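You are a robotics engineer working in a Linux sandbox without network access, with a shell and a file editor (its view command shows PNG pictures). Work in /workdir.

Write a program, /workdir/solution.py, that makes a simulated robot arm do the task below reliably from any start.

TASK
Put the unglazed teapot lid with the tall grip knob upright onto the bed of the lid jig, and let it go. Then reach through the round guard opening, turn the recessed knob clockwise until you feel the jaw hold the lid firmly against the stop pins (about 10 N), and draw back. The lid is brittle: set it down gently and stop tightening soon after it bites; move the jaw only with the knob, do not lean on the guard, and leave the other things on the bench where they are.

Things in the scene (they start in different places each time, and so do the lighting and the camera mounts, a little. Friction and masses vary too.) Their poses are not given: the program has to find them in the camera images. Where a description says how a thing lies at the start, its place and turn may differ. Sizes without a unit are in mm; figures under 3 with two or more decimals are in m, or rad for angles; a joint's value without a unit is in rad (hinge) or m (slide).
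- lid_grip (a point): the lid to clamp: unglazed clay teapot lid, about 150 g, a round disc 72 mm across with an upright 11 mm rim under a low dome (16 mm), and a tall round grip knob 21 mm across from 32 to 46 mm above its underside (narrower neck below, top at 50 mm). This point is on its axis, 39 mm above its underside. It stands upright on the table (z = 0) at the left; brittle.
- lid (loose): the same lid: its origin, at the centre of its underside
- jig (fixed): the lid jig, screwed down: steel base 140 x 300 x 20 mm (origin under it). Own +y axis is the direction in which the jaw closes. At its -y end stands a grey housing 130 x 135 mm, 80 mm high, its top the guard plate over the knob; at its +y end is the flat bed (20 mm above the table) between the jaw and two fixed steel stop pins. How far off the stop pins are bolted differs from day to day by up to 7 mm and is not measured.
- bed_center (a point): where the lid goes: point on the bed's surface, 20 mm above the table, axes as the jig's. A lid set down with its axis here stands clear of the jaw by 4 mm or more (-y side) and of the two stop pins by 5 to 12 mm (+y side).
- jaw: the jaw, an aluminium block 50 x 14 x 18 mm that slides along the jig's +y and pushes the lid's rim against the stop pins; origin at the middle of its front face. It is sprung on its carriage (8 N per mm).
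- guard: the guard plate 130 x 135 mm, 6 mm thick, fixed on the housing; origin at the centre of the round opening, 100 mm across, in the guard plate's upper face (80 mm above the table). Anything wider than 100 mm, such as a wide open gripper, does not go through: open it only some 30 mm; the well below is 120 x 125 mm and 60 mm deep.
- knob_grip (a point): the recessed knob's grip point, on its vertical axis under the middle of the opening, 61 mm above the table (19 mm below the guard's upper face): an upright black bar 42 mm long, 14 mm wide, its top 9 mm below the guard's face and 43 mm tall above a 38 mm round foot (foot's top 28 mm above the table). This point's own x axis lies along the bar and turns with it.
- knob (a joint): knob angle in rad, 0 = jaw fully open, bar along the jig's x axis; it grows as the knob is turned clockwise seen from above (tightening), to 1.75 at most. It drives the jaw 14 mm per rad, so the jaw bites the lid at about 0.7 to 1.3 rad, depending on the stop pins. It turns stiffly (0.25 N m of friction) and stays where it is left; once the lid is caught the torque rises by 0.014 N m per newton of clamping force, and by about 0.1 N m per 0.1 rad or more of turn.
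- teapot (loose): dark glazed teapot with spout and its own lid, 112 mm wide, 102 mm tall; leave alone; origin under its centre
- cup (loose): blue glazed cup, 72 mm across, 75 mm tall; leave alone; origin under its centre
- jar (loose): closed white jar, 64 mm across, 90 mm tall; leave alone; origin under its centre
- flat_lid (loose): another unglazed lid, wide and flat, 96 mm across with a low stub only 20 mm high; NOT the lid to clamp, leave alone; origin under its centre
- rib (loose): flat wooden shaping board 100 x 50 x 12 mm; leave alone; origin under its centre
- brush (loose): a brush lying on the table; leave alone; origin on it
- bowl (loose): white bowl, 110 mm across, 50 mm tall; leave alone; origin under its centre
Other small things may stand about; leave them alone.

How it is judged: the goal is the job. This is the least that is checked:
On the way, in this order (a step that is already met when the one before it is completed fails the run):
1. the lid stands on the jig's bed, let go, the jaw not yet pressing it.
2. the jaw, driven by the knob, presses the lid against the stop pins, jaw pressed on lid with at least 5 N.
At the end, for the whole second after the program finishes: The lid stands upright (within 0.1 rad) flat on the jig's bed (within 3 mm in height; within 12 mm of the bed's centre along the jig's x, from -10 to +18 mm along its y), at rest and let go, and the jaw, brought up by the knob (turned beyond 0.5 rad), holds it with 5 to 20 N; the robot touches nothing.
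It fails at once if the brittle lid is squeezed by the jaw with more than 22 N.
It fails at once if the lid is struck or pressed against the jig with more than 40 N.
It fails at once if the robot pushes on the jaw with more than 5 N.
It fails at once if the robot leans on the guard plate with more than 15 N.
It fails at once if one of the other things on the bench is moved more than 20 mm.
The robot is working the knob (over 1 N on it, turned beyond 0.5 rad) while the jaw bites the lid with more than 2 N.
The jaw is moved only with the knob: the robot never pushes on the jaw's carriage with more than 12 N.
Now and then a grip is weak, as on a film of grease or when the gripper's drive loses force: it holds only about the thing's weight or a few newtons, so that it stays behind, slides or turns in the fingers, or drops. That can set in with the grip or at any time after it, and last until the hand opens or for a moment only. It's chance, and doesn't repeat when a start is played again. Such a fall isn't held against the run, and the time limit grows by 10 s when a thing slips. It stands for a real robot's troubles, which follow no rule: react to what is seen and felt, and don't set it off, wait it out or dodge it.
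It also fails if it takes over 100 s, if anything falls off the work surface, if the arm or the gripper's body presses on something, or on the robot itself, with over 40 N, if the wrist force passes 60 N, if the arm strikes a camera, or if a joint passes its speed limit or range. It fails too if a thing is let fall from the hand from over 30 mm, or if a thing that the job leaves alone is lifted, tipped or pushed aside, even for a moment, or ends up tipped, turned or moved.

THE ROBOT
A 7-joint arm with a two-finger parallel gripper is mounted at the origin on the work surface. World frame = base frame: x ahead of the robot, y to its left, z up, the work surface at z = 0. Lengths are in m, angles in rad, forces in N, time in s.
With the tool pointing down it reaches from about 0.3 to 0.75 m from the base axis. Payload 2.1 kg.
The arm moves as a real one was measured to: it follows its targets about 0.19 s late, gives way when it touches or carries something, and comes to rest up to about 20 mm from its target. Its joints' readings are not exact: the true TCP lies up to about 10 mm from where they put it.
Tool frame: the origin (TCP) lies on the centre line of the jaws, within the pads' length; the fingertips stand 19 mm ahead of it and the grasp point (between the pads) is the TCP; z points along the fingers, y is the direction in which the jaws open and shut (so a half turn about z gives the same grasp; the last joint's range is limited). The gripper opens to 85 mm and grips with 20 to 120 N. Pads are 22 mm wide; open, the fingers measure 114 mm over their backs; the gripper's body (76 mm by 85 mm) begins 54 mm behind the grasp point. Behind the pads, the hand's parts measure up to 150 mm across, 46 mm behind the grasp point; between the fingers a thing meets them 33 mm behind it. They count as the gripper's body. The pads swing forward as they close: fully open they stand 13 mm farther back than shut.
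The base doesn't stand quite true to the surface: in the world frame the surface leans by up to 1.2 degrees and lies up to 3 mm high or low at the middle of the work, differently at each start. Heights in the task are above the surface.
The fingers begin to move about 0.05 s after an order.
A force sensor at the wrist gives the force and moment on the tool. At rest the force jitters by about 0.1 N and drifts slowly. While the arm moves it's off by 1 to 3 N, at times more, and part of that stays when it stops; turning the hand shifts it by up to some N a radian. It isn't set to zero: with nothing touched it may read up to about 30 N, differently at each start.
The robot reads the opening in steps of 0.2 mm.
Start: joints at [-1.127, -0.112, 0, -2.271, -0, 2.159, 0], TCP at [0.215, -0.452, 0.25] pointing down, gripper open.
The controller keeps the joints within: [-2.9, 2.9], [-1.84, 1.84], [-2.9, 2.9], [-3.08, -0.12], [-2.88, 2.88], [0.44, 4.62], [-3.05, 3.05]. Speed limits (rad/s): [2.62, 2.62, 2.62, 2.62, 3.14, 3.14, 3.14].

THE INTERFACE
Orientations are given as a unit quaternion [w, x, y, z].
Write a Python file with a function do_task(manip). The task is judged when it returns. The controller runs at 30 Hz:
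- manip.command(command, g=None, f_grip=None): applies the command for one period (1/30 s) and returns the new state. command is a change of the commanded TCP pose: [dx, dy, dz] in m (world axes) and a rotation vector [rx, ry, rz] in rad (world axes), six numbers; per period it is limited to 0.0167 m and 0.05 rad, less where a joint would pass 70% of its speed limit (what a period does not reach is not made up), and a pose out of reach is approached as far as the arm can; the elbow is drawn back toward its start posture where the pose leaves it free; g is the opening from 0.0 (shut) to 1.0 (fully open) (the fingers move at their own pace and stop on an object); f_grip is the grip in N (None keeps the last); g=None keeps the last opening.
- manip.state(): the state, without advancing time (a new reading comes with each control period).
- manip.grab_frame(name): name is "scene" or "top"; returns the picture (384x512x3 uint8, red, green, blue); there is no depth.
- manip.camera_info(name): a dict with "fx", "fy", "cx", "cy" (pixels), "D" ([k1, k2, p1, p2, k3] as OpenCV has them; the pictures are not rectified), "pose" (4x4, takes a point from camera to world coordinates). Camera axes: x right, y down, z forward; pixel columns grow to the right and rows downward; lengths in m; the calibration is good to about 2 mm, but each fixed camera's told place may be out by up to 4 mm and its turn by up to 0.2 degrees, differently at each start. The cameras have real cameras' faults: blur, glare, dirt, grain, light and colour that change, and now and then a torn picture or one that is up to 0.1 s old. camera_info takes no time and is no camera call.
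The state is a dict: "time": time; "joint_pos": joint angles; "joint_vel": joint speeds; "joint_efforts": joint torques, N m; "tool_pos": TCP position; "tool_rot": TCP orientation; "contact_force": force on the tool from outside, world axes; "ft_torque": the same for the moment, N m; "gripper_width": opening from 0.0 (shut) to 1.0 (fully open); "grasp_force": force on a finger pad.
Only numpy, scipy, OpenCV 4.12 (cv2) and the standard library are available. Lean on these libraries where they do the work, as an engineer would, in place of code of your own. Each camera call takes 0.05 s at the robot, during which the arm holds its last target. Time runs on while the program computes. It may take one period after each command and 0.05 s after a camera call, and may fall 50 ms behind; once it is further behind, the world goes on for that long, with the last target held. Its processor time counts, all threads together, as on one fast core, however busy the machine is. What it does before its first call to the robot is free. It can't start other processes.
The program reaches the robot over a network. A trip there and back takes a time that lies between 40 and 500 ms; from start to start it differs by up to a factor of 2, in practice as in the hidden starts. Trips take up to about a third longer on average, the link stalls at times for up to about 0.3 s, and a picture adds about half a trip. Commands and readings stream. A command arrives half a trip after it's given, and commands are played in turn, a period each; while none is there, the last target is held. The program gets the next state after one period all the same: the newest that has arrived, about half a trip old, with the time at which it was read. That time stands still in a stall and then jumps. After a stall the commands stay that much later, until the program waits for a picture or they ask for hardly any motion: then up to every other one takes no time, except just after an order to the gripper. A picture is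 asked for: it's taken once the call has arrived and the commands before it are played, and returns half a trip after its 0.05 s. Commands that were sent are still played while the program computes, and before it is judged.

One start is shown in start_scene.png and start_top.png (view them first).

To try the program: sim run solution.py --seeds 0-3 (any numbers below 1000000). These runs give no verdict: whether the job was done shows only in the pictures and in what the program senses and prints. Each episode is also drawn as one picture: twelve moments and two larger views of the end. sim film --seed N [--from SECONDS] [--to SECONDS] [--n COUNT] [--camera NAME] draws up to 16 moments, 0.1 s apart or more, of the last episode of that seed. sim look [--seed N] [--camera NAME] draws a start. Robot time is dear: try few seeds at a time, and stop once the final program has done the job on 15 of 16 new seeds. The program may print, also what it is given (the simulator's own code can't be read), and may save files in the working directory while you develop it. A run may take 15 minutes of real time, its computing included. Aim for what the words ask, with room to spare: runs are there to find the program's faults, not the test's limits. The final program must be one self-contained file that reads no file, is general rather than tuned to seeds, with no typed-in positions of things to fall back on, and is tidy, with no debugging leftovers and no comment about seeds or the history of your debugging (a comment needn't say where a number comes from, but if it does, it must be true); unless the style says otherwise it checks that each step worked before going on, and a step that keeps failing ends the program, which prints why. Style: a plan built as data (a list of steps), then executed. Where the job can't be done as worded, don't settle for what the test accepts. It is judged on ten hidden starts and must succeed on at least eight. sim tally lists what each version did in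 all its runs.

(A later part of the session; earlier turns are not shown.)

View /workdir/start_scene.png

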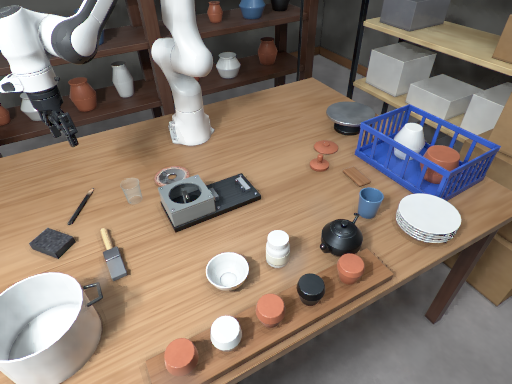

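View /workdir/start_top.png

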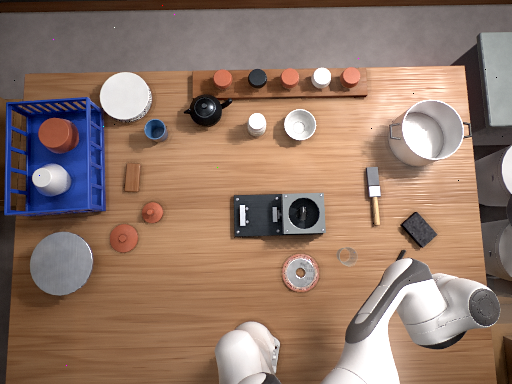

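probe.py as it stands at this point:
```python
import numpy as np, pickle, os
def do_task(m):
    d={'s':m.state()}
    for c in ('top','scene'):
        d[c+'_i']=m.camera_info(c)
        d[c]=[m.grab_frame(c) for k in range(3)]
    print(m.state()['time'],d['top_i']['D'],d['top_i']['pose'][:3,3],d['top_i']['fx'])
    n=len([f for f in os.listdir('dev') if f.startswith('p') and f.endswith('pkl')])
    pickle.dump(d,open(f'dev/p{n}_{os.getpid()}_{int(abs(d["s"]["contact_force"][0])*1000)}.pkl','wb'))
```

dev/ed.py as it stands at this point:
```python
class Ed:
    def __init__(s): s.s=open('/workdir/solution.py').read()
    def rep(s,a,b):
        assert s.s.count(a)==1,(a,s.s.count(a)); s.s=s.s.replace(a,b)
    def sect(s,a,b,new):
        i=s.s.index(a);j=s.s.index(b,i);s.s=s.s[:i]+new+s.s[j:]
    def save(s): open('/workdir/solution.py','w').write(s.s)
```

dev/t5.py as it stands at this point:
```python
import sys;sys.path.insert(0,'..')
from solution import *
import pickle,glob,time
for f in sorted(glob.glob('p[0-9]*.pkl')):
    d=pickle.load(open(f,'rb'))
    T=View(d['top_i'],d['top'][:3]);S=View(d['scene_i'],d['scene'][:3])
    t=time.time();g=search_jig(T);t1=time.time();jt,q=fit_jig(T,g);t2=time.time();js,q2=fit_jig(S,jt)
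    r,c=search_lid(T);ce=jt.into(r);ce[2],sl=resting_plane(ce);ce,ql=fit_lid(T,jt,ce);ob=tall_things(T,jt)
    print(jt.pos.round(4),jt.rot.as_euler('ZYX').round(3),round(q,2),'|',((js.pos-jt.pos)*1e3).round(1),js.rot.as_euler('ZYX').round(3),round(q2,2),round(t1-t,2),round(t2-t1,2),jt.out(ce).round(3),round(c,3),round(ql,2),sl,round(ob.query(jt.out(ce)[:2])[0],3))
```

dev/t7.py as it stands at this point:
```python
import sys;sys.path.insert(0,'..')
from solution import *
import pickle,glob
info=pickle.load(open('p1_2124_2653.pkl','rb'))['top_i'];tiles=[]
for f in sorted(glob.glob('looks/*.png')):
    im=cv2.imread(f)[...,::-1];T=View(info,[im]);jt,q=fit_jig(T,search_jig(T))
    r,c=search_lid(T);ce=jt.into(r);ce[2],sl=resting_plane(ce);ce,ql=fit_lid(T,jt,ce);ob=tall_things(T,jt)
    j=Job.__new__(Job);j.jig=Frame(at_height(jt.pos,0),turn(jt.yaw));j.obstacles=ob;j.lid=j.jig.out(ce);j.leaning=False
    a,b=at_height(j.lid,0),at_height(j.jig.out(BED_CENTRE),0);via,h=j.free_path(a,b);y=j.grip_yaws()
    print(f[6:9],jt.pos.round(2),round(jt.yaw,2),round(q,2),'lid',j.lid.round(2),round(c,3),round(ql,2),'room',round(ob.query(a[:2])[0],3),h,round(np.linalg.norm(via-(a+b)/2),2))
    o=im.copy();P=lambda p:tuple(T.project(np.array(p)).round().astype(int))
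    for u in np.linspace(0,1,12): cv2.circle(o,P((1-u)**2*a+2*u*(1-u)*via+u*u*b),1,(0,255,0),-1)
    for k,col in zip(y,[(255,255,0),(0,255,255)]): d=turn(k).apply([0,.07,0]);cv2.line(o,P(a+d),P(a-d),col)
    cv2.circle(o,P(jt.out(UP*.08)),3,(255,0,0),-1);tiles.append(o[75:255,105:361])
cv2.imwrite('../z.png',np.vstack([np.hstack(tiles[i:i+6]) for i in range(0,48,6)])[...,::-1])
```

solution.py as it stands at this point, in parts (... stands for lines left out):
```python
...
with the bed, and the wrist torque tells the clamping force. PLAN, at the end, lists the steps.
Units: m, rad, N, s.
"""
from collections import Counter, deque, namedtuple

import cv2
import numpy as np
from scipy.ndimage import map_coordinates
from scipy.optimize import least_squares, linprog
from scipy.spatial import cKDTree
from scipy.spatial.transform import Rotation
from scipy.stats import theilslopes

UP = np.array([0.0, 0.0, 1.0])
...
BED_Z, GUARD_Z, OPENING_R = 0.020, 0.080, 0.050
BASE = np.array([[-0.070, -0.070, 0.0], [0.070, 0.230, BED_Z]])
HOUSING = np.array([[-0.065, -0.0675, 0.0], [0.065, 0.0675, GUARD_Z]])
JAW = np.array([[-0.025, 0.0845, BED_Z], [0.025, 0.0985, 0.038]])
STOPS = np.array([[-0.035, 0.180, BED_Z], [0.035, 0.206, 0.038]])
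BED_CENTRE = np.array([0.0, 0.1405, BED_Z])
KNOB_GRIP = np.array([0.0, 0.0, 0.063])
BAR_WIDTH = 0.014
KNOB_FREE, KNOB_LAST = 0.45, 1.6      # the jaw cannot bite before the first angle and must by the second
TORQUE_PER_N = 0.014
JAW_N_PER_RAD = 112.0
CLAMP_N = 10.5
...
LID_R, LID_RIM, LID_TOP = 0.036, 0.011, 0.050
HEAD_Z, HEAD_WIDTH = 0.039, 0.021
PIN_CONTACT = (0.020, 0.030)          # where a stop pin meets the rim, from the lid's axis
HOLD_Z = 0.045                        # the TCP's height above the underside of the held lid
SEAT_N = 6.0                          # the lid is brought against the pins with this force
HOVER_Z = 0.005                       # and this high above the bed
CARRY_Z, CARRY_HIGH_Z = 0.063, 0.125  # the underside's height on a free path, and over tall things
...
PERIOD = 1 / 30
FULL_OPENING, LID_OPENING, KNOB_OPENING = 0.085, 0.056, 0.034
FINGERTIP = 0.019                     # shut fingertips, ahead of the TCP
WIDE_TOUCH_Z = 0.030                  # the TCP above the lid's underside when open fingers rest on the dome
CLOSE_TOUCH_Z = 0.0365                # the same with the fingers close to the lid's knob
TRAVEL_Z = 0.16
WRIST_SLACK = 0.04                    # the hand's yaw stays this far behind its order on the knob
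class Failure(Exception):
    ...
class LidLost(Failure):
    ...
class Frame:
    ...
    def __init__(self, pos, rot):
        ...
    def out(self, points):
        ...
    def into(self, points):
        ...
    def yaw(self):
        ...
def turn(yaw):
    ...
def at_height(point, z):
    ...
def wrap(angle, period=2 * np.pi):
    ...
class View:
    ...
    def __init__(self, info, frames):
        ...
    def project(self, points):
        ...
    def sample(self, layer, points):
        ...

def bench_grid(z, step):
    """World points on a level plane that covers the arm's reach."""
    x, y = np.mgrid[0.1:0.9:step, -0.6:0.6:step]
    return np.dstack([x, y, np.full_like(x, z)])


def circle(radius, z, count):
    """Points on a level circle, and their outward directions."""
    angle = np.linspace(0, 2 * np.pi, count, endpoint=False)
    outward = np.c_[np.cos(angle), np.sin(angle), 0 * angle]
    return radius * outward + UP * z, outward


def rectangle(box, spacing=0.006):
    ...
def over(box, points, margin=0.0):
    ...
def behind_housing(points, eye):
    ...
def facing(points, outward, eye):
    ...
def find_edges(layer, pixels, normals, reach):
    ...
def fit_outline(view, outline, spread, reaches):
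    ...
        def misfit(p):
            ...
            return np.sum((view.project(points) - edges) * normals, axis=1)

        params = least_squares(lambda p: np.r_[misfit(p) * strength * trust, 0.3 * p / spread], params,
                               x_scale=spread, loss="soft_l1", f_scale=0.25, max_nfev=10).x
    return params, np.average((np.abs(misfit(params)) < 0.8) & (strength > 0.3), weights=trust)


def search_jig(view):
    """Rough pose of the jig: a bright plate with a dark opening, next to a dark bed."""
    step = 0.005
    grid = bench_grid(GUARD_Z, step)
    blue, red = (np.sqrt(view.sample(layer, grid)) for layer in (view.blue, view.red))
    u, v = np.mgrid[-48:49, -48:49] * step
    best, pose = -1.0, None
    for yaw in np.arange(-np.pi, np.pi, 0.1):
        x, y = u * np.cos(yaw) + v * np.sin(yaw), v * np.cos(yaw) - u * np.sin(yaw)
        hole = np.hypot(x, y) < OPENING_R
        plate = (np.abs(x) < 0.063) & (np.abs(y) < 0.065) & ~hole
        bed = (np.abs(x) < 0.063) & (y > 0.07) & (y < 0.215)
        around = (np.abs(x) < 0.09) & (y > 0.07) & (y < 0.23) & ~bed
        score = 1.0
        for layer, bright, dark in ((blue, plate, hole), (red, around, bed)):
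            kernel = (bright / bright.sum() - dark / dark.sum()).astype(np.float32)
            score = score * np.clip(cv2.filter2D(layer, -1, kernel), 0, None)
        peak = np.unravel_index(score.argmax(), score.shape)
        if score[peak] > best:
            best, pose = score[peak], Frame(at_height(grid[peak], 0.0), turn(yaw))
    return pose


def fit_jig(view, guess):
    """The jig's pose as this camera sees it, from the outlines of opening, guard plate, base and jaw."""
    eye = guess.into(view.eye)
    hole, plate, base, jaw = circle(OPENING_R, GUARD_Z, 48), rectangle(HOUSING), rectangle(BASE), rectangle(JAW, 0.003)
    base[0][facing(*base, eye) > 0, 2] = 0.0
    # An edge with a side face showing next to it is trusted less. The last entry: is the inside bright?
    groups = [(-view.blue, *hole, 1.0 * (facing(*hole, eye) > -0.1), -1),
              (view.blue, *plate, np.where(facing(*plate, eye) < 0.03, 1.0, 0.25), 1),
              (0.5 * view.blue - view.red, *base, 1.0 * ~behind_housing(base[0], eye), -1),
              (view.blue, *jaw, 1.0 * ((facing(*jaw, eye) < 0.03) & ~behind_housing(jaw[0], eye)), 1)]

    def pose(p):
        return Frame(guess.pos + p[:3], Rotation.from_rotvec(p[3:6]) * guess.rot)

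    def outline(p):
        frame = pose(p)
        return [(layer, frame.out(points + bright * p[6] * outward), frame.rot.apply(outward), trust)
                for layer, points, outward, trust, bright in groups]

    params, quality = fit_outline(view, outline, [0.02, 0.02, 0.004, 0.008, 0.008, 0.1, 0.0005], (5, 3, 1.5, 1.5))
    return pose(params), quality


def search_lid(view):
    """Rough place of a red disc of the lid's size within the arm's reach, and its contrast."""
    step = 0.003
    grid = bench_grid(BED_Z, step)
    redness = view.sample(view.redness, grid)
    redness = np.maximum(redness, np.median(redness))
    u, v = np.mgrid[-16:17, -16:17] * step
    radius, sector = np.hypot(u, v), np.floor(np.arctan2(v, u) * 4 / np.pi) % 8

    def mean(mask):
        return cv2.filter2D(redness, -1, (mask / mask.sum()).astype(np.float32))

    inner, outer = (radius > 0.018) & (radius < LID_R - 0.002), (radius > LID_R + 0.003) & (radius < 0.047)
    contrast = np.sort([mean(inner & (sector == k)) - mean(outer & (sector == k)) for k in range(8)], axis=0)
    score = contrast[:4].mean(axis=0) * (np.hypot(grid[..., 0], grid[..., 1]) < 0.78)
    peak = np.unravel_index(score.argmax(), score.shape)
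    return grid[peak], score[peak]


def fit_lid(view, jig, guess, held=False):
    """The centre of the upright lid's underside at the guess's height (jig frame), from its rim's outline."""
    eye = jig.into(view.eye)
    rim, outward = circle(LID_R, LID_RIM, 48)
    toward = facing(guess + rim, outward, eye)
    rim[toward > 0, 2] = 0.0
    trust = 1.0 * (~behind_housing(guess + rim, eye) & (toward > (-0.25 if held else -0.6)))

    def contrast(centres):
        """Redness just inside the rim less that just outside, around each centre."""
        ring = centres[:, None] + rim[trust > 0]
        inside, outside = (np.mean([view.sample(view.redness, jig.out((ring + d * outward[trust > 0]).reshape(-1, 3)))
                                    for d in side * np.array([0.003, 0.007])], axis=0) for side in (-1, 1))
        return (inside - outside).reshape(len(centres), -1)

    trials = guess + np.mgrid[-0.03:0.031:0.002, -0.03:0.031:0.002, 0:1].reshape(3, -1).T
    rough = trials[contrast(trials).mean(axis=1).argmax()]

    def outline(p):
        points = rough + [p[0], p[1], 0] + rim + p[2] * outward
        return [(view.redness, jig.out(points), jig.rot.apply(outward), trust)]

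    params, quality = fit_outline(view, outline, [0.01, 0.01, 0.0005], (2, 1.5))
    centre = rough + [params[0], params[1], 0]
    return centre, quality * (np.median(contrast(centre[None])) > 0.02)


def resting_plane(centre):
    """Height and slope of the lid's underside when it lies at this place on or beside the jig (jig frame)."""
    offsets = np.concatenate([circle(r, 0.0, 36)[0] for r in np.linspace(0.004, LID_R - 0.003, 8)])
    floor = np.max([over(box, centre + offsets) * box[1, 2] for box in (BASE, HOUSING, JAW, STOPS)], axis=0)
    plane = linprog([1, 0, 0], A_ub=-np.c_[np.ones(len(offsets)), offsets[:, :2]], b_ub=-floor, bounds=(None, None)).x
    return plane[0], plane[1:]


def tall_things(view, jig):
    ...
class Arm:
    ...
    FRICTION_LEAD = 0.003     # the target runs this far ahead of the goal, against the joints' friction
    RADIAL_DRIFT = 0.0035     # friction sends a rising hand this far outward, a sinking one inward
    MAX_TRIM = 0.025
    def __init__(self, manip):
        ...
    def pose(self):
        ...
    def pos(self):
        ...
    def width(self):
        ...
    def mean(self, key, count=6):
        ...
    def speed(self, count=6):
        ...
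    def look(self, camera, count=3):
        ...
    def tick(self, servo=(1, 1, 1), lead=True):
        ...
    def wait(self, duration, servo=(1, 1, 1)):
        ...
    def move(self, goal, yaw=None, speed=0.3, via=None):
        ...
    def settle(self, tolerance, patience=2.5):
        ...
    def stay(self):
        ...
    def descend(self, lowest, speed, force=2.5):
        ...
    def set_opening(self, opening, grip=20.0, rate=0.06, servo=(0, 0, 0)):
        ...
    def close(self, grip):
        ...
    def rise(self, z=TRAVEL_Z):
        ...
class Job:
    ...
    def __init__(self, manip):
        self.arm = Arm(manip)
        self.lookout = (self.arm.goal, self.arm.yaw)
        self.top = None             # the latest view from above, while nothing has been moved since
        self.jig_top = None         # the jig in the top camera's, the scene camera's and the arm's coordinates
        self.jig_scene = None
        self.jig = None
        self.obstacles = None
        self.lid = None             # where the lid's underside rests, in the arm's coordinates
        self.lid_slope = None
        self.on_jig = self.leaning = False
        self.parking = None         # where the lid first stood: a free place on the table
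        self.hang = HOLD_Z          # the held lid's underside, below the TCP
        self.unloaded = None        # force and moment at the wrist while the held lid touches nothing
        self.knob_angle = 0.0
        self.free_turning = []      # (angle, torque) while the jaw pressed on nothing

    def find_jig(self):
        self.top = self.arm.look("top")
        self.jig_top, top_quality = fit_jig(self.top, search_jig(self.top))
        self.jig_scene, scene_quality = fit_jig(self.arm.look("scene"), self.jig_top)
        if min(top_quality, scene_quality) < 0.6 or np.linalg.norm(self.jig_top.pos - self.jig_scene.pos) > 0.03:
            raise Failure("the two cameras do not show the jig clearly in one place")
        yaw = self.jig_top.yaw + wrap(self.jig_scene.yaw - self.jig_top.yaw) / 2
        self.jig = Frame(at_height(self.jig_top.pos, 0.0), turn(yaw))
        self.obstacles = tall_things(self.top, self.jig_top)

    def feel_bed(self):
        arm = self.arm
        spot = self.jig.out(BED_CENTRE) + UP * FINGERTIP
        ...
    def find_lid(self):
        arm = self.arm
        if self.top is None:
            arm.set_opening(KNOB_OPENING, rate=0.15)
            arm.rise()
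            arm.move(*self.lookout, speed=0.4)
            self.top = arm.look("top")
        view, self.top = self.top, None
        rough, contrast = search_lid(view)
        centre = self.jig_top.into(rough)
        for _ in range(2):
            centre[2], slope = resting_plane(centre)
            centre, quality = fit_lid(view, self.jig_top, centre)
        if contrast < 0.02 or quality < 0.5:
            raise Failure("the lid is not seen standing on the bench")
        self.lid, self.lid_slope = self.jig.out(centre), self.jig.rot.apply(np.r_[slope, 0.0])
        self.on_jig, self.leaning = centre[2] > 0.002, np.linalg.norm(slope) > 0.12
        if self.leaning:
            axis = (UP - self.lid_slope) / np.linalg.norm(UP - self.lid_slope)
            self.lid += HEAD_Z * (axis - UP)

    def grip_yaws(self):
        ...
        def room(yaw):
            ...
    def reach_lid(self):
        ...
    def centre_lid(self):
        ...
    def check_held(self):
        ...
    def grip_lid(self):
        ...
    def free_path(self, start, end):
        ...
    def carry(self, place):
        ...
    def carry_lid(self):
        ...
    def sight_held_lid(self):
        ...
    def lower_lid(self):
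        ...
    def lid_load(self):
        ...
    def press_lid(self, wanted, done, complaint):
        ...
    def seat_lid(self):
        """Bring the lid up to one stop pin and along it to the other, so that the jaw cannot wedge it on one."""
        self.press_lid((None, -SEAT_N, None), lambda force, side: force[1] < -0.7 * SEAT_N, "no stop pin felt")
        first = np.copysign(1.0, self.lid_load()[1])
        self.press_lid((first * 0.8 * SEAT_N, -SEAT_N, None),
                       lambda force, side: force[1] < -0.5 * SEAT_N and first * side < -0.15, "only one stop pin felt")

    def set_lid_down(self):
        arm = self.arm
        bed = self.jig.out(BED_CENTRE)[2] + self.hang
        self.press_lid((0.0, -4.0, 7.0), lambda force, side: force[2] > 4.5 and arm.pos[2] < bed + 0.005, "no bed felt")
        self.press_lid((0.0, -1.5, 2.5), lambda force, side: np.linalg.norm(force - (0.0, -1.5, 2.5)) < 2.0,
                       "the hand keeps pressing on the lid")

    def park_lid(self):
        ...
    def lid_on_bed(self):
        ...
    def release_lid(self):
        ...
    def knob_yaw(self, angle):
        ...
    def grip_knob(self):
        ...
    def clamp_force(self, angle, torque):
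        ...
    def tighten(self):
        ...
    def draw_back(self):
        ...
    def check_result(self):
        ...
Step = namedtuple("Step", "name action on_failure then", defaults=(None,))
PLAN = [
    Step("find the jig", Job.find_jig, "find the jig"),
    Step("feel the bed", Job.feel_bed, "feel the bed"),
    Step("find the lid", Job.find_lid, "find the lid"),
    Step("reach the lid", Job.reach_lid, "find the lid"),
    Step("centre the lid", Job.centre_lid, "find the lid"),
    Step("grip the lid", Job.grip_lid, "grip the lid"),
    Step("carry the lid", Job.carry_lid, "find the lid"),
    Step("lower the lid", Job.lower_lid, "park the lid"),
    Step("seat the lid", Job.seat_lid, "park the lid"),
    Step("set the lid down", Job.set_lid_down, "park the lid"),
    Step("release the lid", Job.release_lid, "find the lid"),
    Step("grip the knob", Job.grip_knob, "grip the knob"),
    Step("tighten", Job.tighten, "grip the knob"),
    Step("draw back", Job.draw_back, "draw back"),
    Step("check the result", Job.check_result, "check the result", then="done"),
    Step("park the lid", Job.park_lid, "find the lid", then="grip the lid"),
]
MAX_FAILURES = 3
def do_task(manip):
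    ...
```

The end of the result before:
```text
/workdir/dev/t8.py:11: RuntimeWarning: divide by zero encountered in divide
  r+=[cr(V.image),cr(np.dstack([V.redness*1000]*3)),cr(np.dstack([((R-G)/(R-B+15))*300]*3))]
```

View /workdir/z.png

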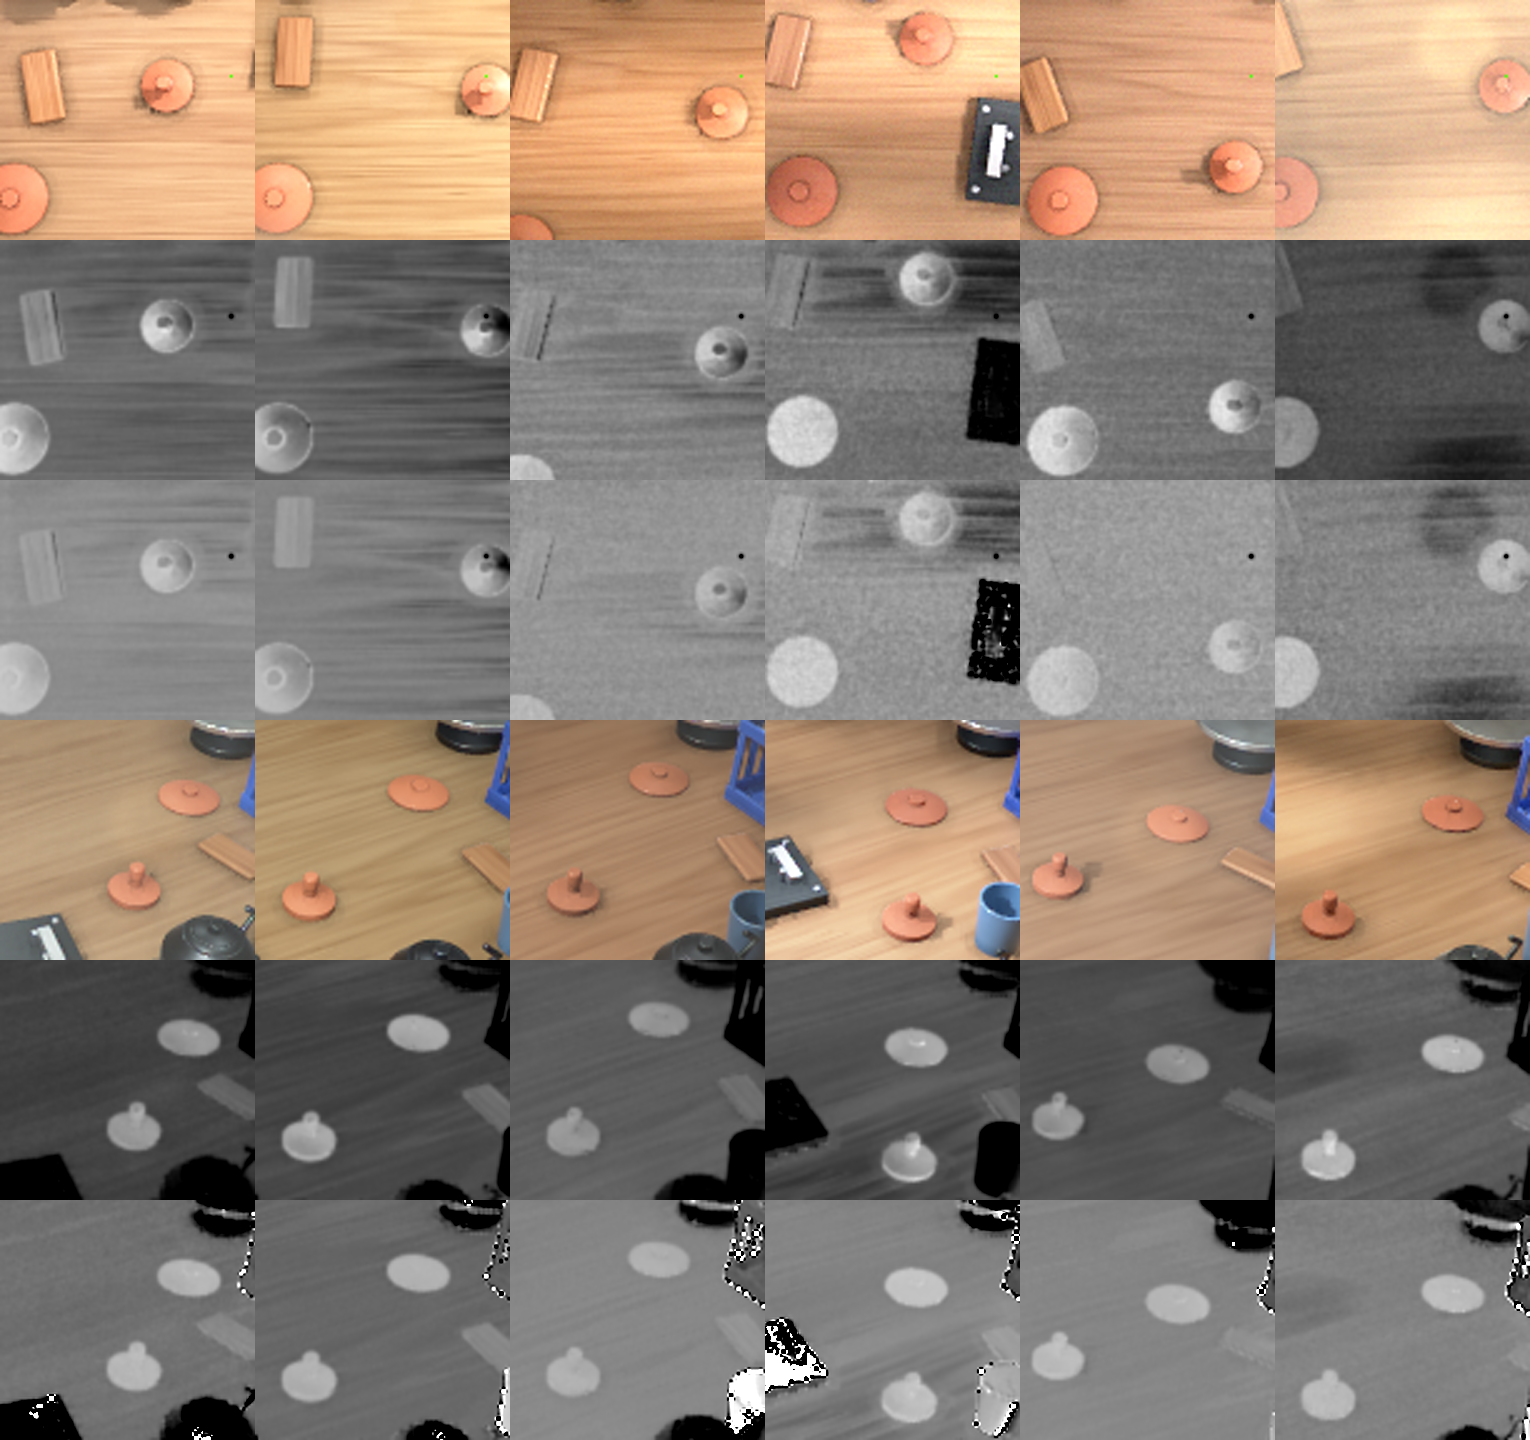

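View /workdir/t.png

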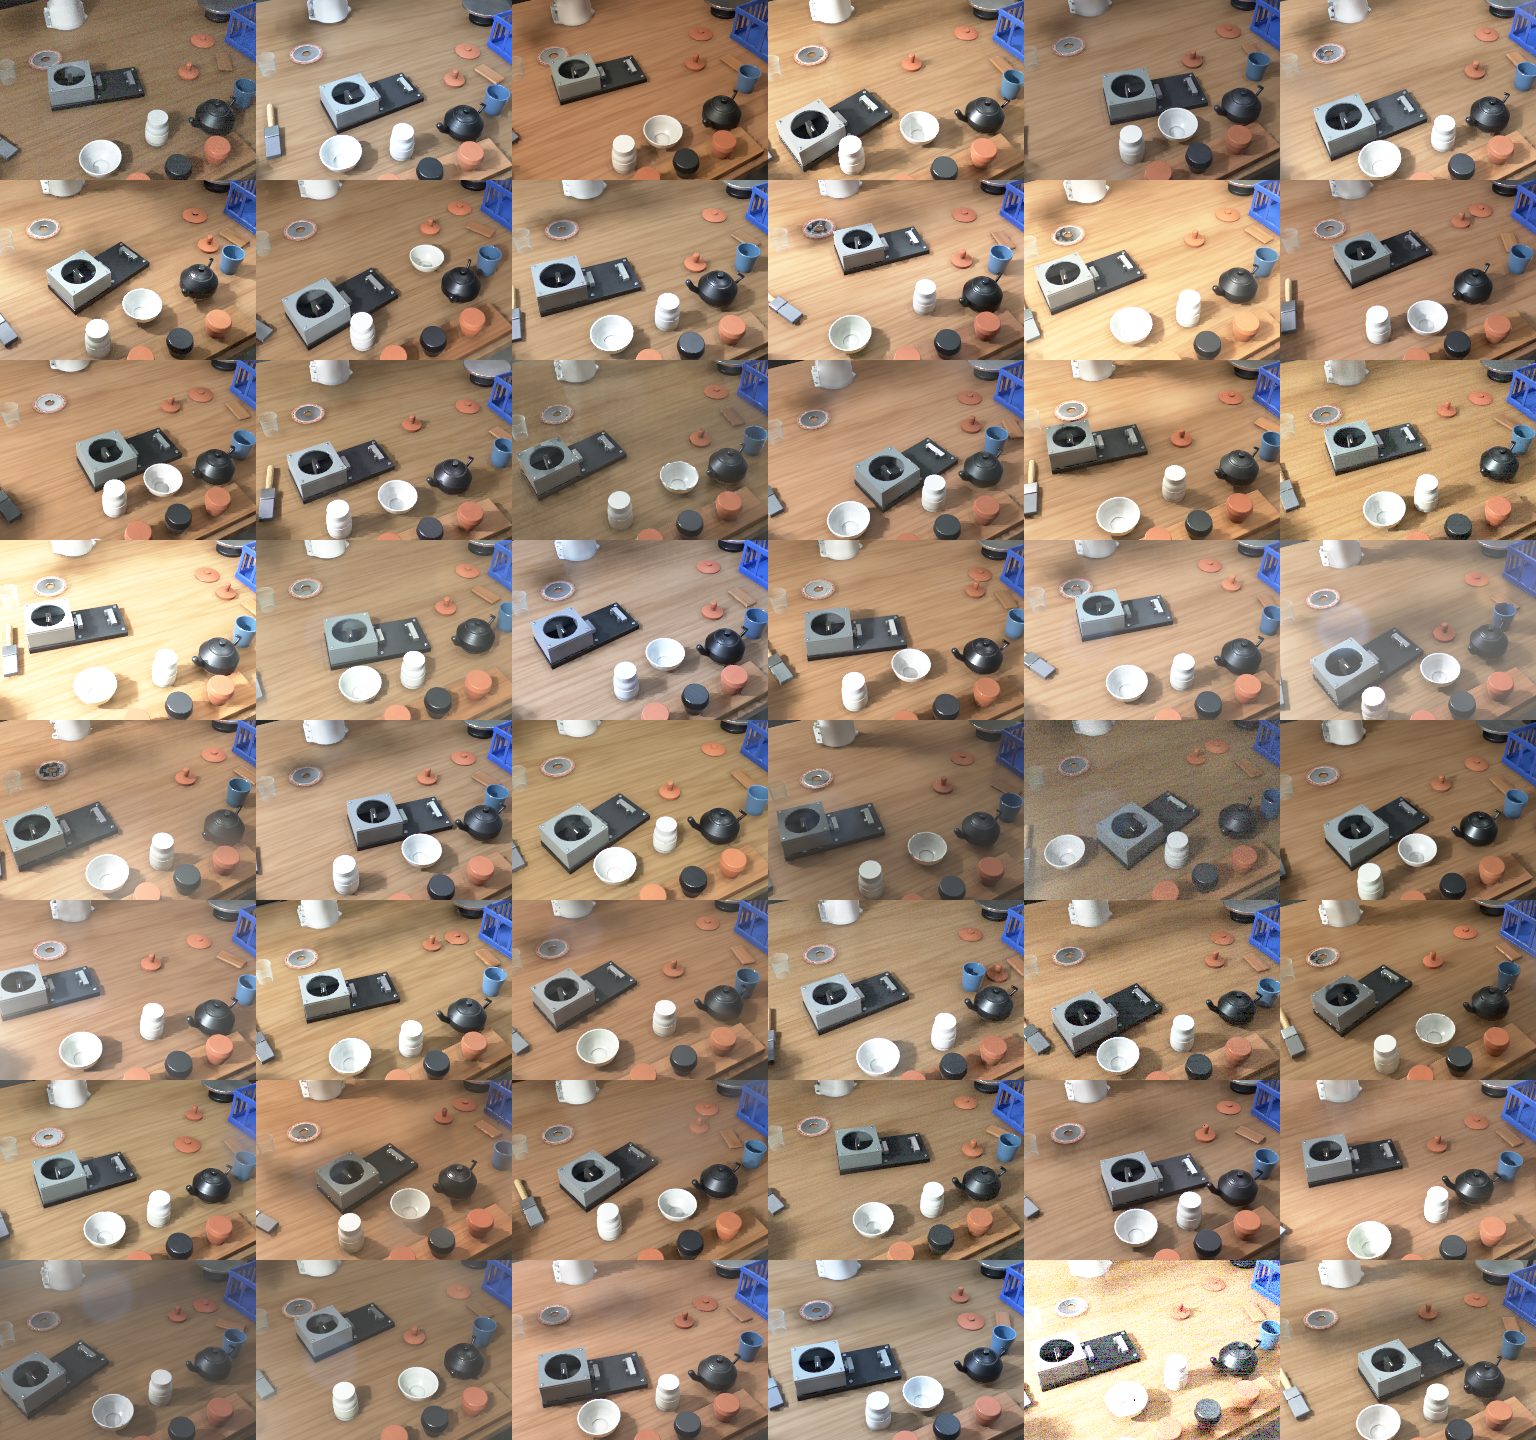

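```bash
cd /workdir; sim run probe.py --seeds 116,118,119,123,126,128,132,133,138,146 | grep -c ran; cd dev; python3 - <<'E'
from ed import *
e=Ed()
e.sect("def search_jig","def fit_jig",'''def peaks(score, spacing, count):
    """Indices of the highest local maxima of a map."""
    found = np.argwhere((score == maximum_filter(score, spacing)) & (score > 0))
    return [tuple(index) for index in found[np.argsort(-score[tuple(found.T)])[:count]]]


def search_jig(view):
    """Likely poses of the jig: a bright plate with a dark opening, next to a dark bed."""
    step = 0.005
    grid = bench_grid(GUARD_Z, step)
    blue, red = (np.sqrt(view.sample(layer, grid)) for layer in (view.blue, view.red))
    u, v = np.mgrid[-48:49, -48:49] * step
    yaws, scores = np.arange(-np.pi, np.pi, 0.1), []
    for yaw in yaws:
        x, y = u * np.cos(yaw) + v * np.sin(yaw), v * np.cos(yaw) - u * np.sin(yaw)
        hole = np.hypot(x, y) < OPENING_R
        plate = (np.abs(x) < 0.063) & (np.abs(y) < 0.065) & ~hole
        bed = (np.abs(x) < 0.063) & (y > 0.07) & (y < 0.215)
        around = (np.abs(x) < 0.09) & (y > 0.07) & (y < 0.23) & ~bed
        score = within_reach(grid)
        for layer, bright, dark in ((blue, plate, hole), (red, around, bed)):
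            kernel = (bright / bright.sum() - dark / dark.sum()).astype(np.float32)
            score = score * np.clip(cv2.filter2D(layer, -1, kernel), 0, None)
        scores.append(score)
    scores = np.dstack(scores)
    return [Frame(at_height(grid[peak], 0.0), turn(yaws[scores[peak].argmax()])) for peak in peaks(scores.max(axis=2), 15, 5)]


''')
e.rep("import map_coordinates","import map_coordinates, maximum_filter")
e.rep("def circle(",'''def within_reach(points):
    return np.abs(np.hypot(points[..., 0], points[..., 1]) - 0.53) < 0.25


def circle(''')
e.sect("def search_lid","def fit_lid",'''def search_lid(top, jig_top, scene, jig_scene):
    """Likely places (jig frame) of a red disc of the lid's size, on the table or the jig, by both cameras."""
    step = 0.003
    grid = bench_grid(0.0, step)
    places = jig_top.into(grid.reshape(-1, 3))
    places[:, 2] = LID_RIM / 2 + BED_Z * over(BASE, places)
    u, v = np.mgrid[-16:17, -16:17] * step
    radius, sector = np.hypot(u, v), np.floor(np.arctan2(v, u) * 4 / np.pi) % 8
    inner, outer = (radius > 0.018) & (radius < LID_R - 0.002), (radius > LID_R + 0.003) & (radius < 0.047)

    def discs(view, jig):
        redness = view.sample(view.redness, jig.out(places)).reshape(grid.shape[:2])
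        redness = np.maximum(redness, np.median(redness))
        rings = [(inner & (sector == k), outer & (sector == k)) for k in range(8)]
        contrast = [cv2.filter2D(redness, -1, np.float32(a / a.sum() - b / b.sum())) for a, b in rings]
        return np.sort(np.clip(contrast, 0, None), axis=0)[:5].mean(axis=0)

    # The side view places things less surely, so it only has to agree roughly.
    score = (discs(top, jig_top) + maximum_filter(discs(scene, jig_scene), 9)) * within_reach(grid)
    return [places.reshape(grid.shape)[peak] for peak in peaks(score, 21, 3)]


''')
e.rep("contrast(trials).mean(axis=1)","np.clip(contrast(trials), 0, None).mean(axis=1)")
e.rep("np.median(contrast(centre[None])) > 0.02","np.percentile(contrast(centre[None]), 65) > 0.015")
e.rep("def resting_plane(",'''def locate_lid(top, jig_top, scene, jig_scene):
    """The centre and slope of the lid's underside (jig frame): the likely place whose outline fits best."""
    found = []
    for centre in search_lid(top, jig_top, scene, jig_scene):
        for _ in range(2):
            centre[2], slope = resting_plane(centre)
            centre, quality = fit_lid(top, jig_top, centre)
        side_quality = fit_lid(scene, jig_scene, centre)[1]
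        print('cand',jig_top.out(centre).round(3),round(quality,2),round(side_quality,2))
        found.append((quality + 0.5 * side_quality, centre, slope))
    quality, centre, slope = max(found, key=lambda entry: entry[0], default=(0.0, None, None))
    if quality < 0.85:
        raise Failure("the lid is not seen standing on the bench")
    return centre, slope


def resting_plane(''')
e.sect("    def find_jig","        if min(top_q",'''    def find_jig(self):
        top, scene = self.views = self.arm.look("top", 4), self.arm.look("scene", 4)
        fits = [fit_jig(top, guess) for guess in search_jig(top)]
        if not fits:
            raise Failure("nothing like the jig is seen")
        self.jig_top, top_quality = max(fits, key=lambda fit: fit[1])
        self.jig_scene, scene_quality = fit_jig(scene, self.jig_top)
''')
e.rep("tall_things(self.top,","tall_things(top,")
e.rep("        self.top = None             # the latest view from above, while nothing has been moved since\n","        self.views = None           # from above and from the side, while the lid has not been touched since\n")
e.sect("        if self.top is None:","        self.lid, self.lid_slope = self.jig.out",'''        if self.views is None:
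            arm.set_opening(KNOB_OPENING, rate=0.15)
            arm.rise()
            arm.move(*self.lookout, speed=0.4)
            self.views = arm.look("top"), arm.look("scene")
        (top, scene), self.views = self.views, None
        centre, slope = locate_lid(top, self.jig_top, scene, self.jig_scene)
''')
e.rep("force[1] < -0.5 * SEAT_N and first * side < -0.15","force[1] < -0.5 * SEAT_N and first * force[0] > -0.42 * force[1]")
e.rep("(0.0, -4.0, 7.0)","(0.0, -4.0, 6.5)")
e.save()
E
cat > t5.py <<'E'
import sys;sys.path.insert(0,'..')
from solution import *
import pickle,glob,time
for f in sorted(glob.glob('p[0-9]*.pkl')):
    d=pickle.load(open(f,'rb'))
    T=View(d['top_i'],d['top'][:3]);S=View(d['scene_i'],d['scene'][:3])
    t=time.time();F=[fit_jig(T,g) for g in search_jig(T)];jt,q=max(F,key=lambda f:f[1]);js,q2=fit_jig(S,jt);t1=time.time()
    print(f,jt.pos.round(3),jt.rot.as_euler('ZYX').round(3),[round(float(f[1]),2) for f in F],'|',((js.pos-jt.pos)*1e3).round(1),js.rot.as_euler('ZYX').round(3),round(q2,2))
    try: locate_lid(T,jt,S,js)
    except Failure as e: print(e)
print(t1-t,time.time()-t1)
info=d['top_i']
for f in sorted(glob.glob('looks/*.png')):
    T=View(info,[cv2.imread(f)[...,::-1]]);q=[round(float(fit_jig(T,g)[1]),2) for g in search_jig(T)]
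    if q[0]<.85 or max(q[1:])>.55: print(f,q)
E
python3 t5.py
```

```text
10
p0.pkl [ 0.435 -0.024  0.008] [0.071 0.006 0.003] [1.0, 0.38, 0.43, 0.38, 0.38] | [-5.6 -0.4  0.1] [0.071 0.002 0.016] 0.96
cand [0.637 0.331 0.008] 1.0 0.92
cand [0.407 0.43  0.009] 0.0 0.97
cand [0.621 0.46  0.008] 0.0 0.33
p10_4218_4140.pkl [ 0.599 -0.228  0.032] [ 0.309 -0.015  0.08 ] [0.79, 0.41, 0.36, 0.49, 0.34] | [-10.6  -0.3 -34.9] [0.346 0.052 0.031] 0.53
cand [0.525 0.11  0.06 ] 0.75 1.0
cand [0.384 0.381 0.083] 0.0 0.72
cand [0.487 0.421 0.085] 0.0 0.0
p11_4228_979.pkl [ 0.524 -0.222  0.003] [0.047 0.002 0.   ] [0.96, 0.45, 0.36, 0.4, 0.5] | [-0.9  0.8 -5.8] [ 0.042 -0.002  0.002] 0.97
cand [0.614 0.334 0.003] 1.0 1.0
cand [0.607 0.456 0.003] 0.5 0.64
cand [0.365 0.406 0.003] 0.0 1.0
p12_4225_8724.pkl [ 0.528 -0.224  0.007] [ 0.228 -0.008 -0.   ] [1.0, 0.44, 0.44, 0.41, 0.49] | [-1.3 -1.8 -2.3] [ 0.232 -0.007 -0.008] 0.93
cand [0.541 0.151 0.008] 0.81 0.97
cand [0.361 0.43  0.007] 0.0 1.0
cand [0.573 0.457 0.008] 0.0 0.0
p13_4221_1851.pkl [ 0.652 -0.136  0.   ] [0.294 0.001 0.015] [1.0, 0.4, 0.44, 0.46, 0.33] | [-1.6  3.3 -6.9] [0.288 0.011 0.011] 0.92
cand [0.402 0.252 0.007] 1.0 1.0
cand [0.37  0.371 0.009] 0.0 1.0
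cand [0.556 0.388 0.008] 0.38 0.53
p14_5582_129.pkl [ 0.537 -0.167 -0.001] [ 0.266  0.006 -0.001] [0.97, 0.39, 0.44, 0.51, 0.54] | [-6.   1.1 -2.2] [0.261 0.007 0.001] 0.94
cand [ 0.446  0.307 -0.001] 1.0 1.0
cand [ 0.352  0.415 -0.001] 0.0 1.0
cand [ 0.571  0.363 -0.002] 0.48 0.51
p15_5585_1881.pkl [ 0.506 -0.293  0.002] [-0.095  0.006 -0.009] [0.97, 0.49, 0.32, 0.44, 0.5] | [-1.  -1.   1.2] [-0.092  0.006 -0.02 ] 1.0
cand [ 0.457  0.16  -0.002] 1.0 1.0
cand [ 0.366  0.379 -0.003] 0.0 0.0
cand [ 0.732  0.087 -0.003] 0.0 0.54
p1_2124_2653.pkl [ 0.531 -0.256 -0.002] [ 0.047 -0.019  0.005] [1.0, 0.61, 0.6, 0.51, 0.49] | [ 0.5  1.7 -3.6] [ 0.049 -0.019  0.008] 0.98
cand [0.504 0.211 0.001] 0.94 1.0
cand [0.398 0.407 0.   ] 0.0 1.0
cand [0.556 0.414 0.003] 0.0 0.0
p2_2129_6590.pkl [ 0.426 -0.074  0.007] [-0.256  0.02  -0.011] [1.0, 0.41, 0.35, 0.44, 0.37] | [-2.2  1.9 -2.3] [-0.249  0.013 -0.006] 1.0
cand [0.635 0.224 0.   ] 1.0 1.0
cand [0.375 0.408 0.005] 0.0 1.0
cand [0.596 0.395 0.   ] 0.0 0.0
p3_2126_849.pkl [ 0.613 -0.196 -0.001] [ 0.263  0.002 -0.006] [0.96, 0.27, 0.43, 0.25, 0.46] | [ 6.9 -8.2  0. ] [ 0.277  0.011 -0.002] 0.87
cand [ 0.419  0.297 -0.004] 1.0 0.94
cand [ 0.398  0.41  -0.004] 0.0 1.0
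cand [ 0.548  0.394 -0.004] 0.38 0.0
p4_2123_217.pkl [ 0.559 -0.222 -0.004] [-0.245 -0.012  0.017] [1.0, 0.35, 0.47, 0.47, 0.46] | [-10.    3.3  -5.1] [-0.245 -0.002  0.018] 1.0
cand [0.528 0.254 0.002] 1.0 1.0
cand [0.368 0.419 0.002] 0.0 1.0
cand [0.602 0.382 0.005] 0.46 0.0
p5_3340_1305.pkl [ 0.574 -0.219 -0.005] [-0.137 -0.015  0.013] [0.97, 0.33, 0.36, 0.26, 0.6] | [ 1.3 -2.8  0.8] [-0.124  0.007  0.012] 0.93
cand [0.556 0.334 0.001] 1.0 1.0
cand [ 0.397  0.417 -0.001] 0.5 0.97
cand [ 0.301 -0.025 -0.007] 0.0 0.0
p6_2956_10184.pkl [ 0.623 -0.233  0.001] [ 0.185 -0.006  0.006] [0.32, 0.41, 0.36, 0.53, 0.93] | [-2.3 -3.9  1.4] [0.186 0.01  0.008] 0.94
cand [0.608 0.108 0.003] 1.0 1.0
cand [0.413 0.396 0.004] 0.0 0.97
cand [0.632 0.352 0.005] 0.0 0.0
p7_2955_1448.pkl [ 0.458 -0.232  0.004] [-0.17   0.001  0.006] [0.99, 0.42, 0.46, 0.5, 0.54] | [ -4.2  -4.5 -12.7] [-0.171 -0.006  0.009] 1.0
cand [0.519 0.39  0.008] 1.0 1.0
cand [0.395 0.412 0.008] 0.48 0.0
cand [0.762 0.068 0.006] 0.48 0.41
p8_2952_1032.pkl [ 0.447 -0.229  0.003] [-0.155 -0.002 -0.001] [0.99, 0.35, 0.49, 0.27, 0.39] | [-0.  -0.5 -6.4] [-0.149 -0.005  0.003] 0.94
cand [0.539 0.116 0.003] 0.92 1.0
cand [0.403 0.419 0.002] 0.0 1.0
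cand [0.573 0.466 0.003] 0.0 0.5
p9_2957_2600.pkl [ 0.576 -0.132  0.003] [-0.21   0.     0.023] [0.91, 0.35, 0.37, 0.44, 0.39] | [-3.3 -8.5 -6.5] [-0.215  0.003  0.011] 0.96
cand [0.548 0.226 0.011] 0.94 1.0
cand [0.393 0.447 0.016] 0.56 1.0
cand [0.532 0.389 0.015] 0.4 0.44
1.7051997184753418 0.8865735530853271
looks/101.png [1.0, 0.35, 0.41, 0.63, 0.32]
looks/105.png [0.99, 0.38, 0.56, 0.6, 0.29]
looks/107.png [0.69, 0.32, 0.36, 0.41, 0.48]
looks/109.png [1.0, 0.39, 0.36, 0.27, 0.63]
looks/110.png [0.86, 0.53, 0.68, 0.43, 0.34]
looks/115.png [0.99, 0.57, 0.46, 0.47, 0.43]
looks/118.png [1.0, 0.43, 0.6, 0.46, 0.38]
looks/123.png [0.41, 0.39, 0.45, 0.3, 0.92]
looks/124.png [0.8, 0.4, 0.63, 0.26, 0.53]
looks/125.png [0.99, 0.62, 0.43, 0.36, 0.39]
looks/126.png [0.78, 0.35, 0.48, 0.42, 0.3]
looks/130.png [0.72, 0.43, 0.36, 0.42, 0.4]
looks/131.png [1.0, 0.32, 0.47, 0.6, 0.41]
looks/132.png [1.0, 0.38, 0.41, 0.27, 0.59]
looks/134.png [0.97, 0.56, 0.44, 0.43, 0.4]
looks/136.png [0.75, 0.45, 0.38, 0.54, 0.44]
```

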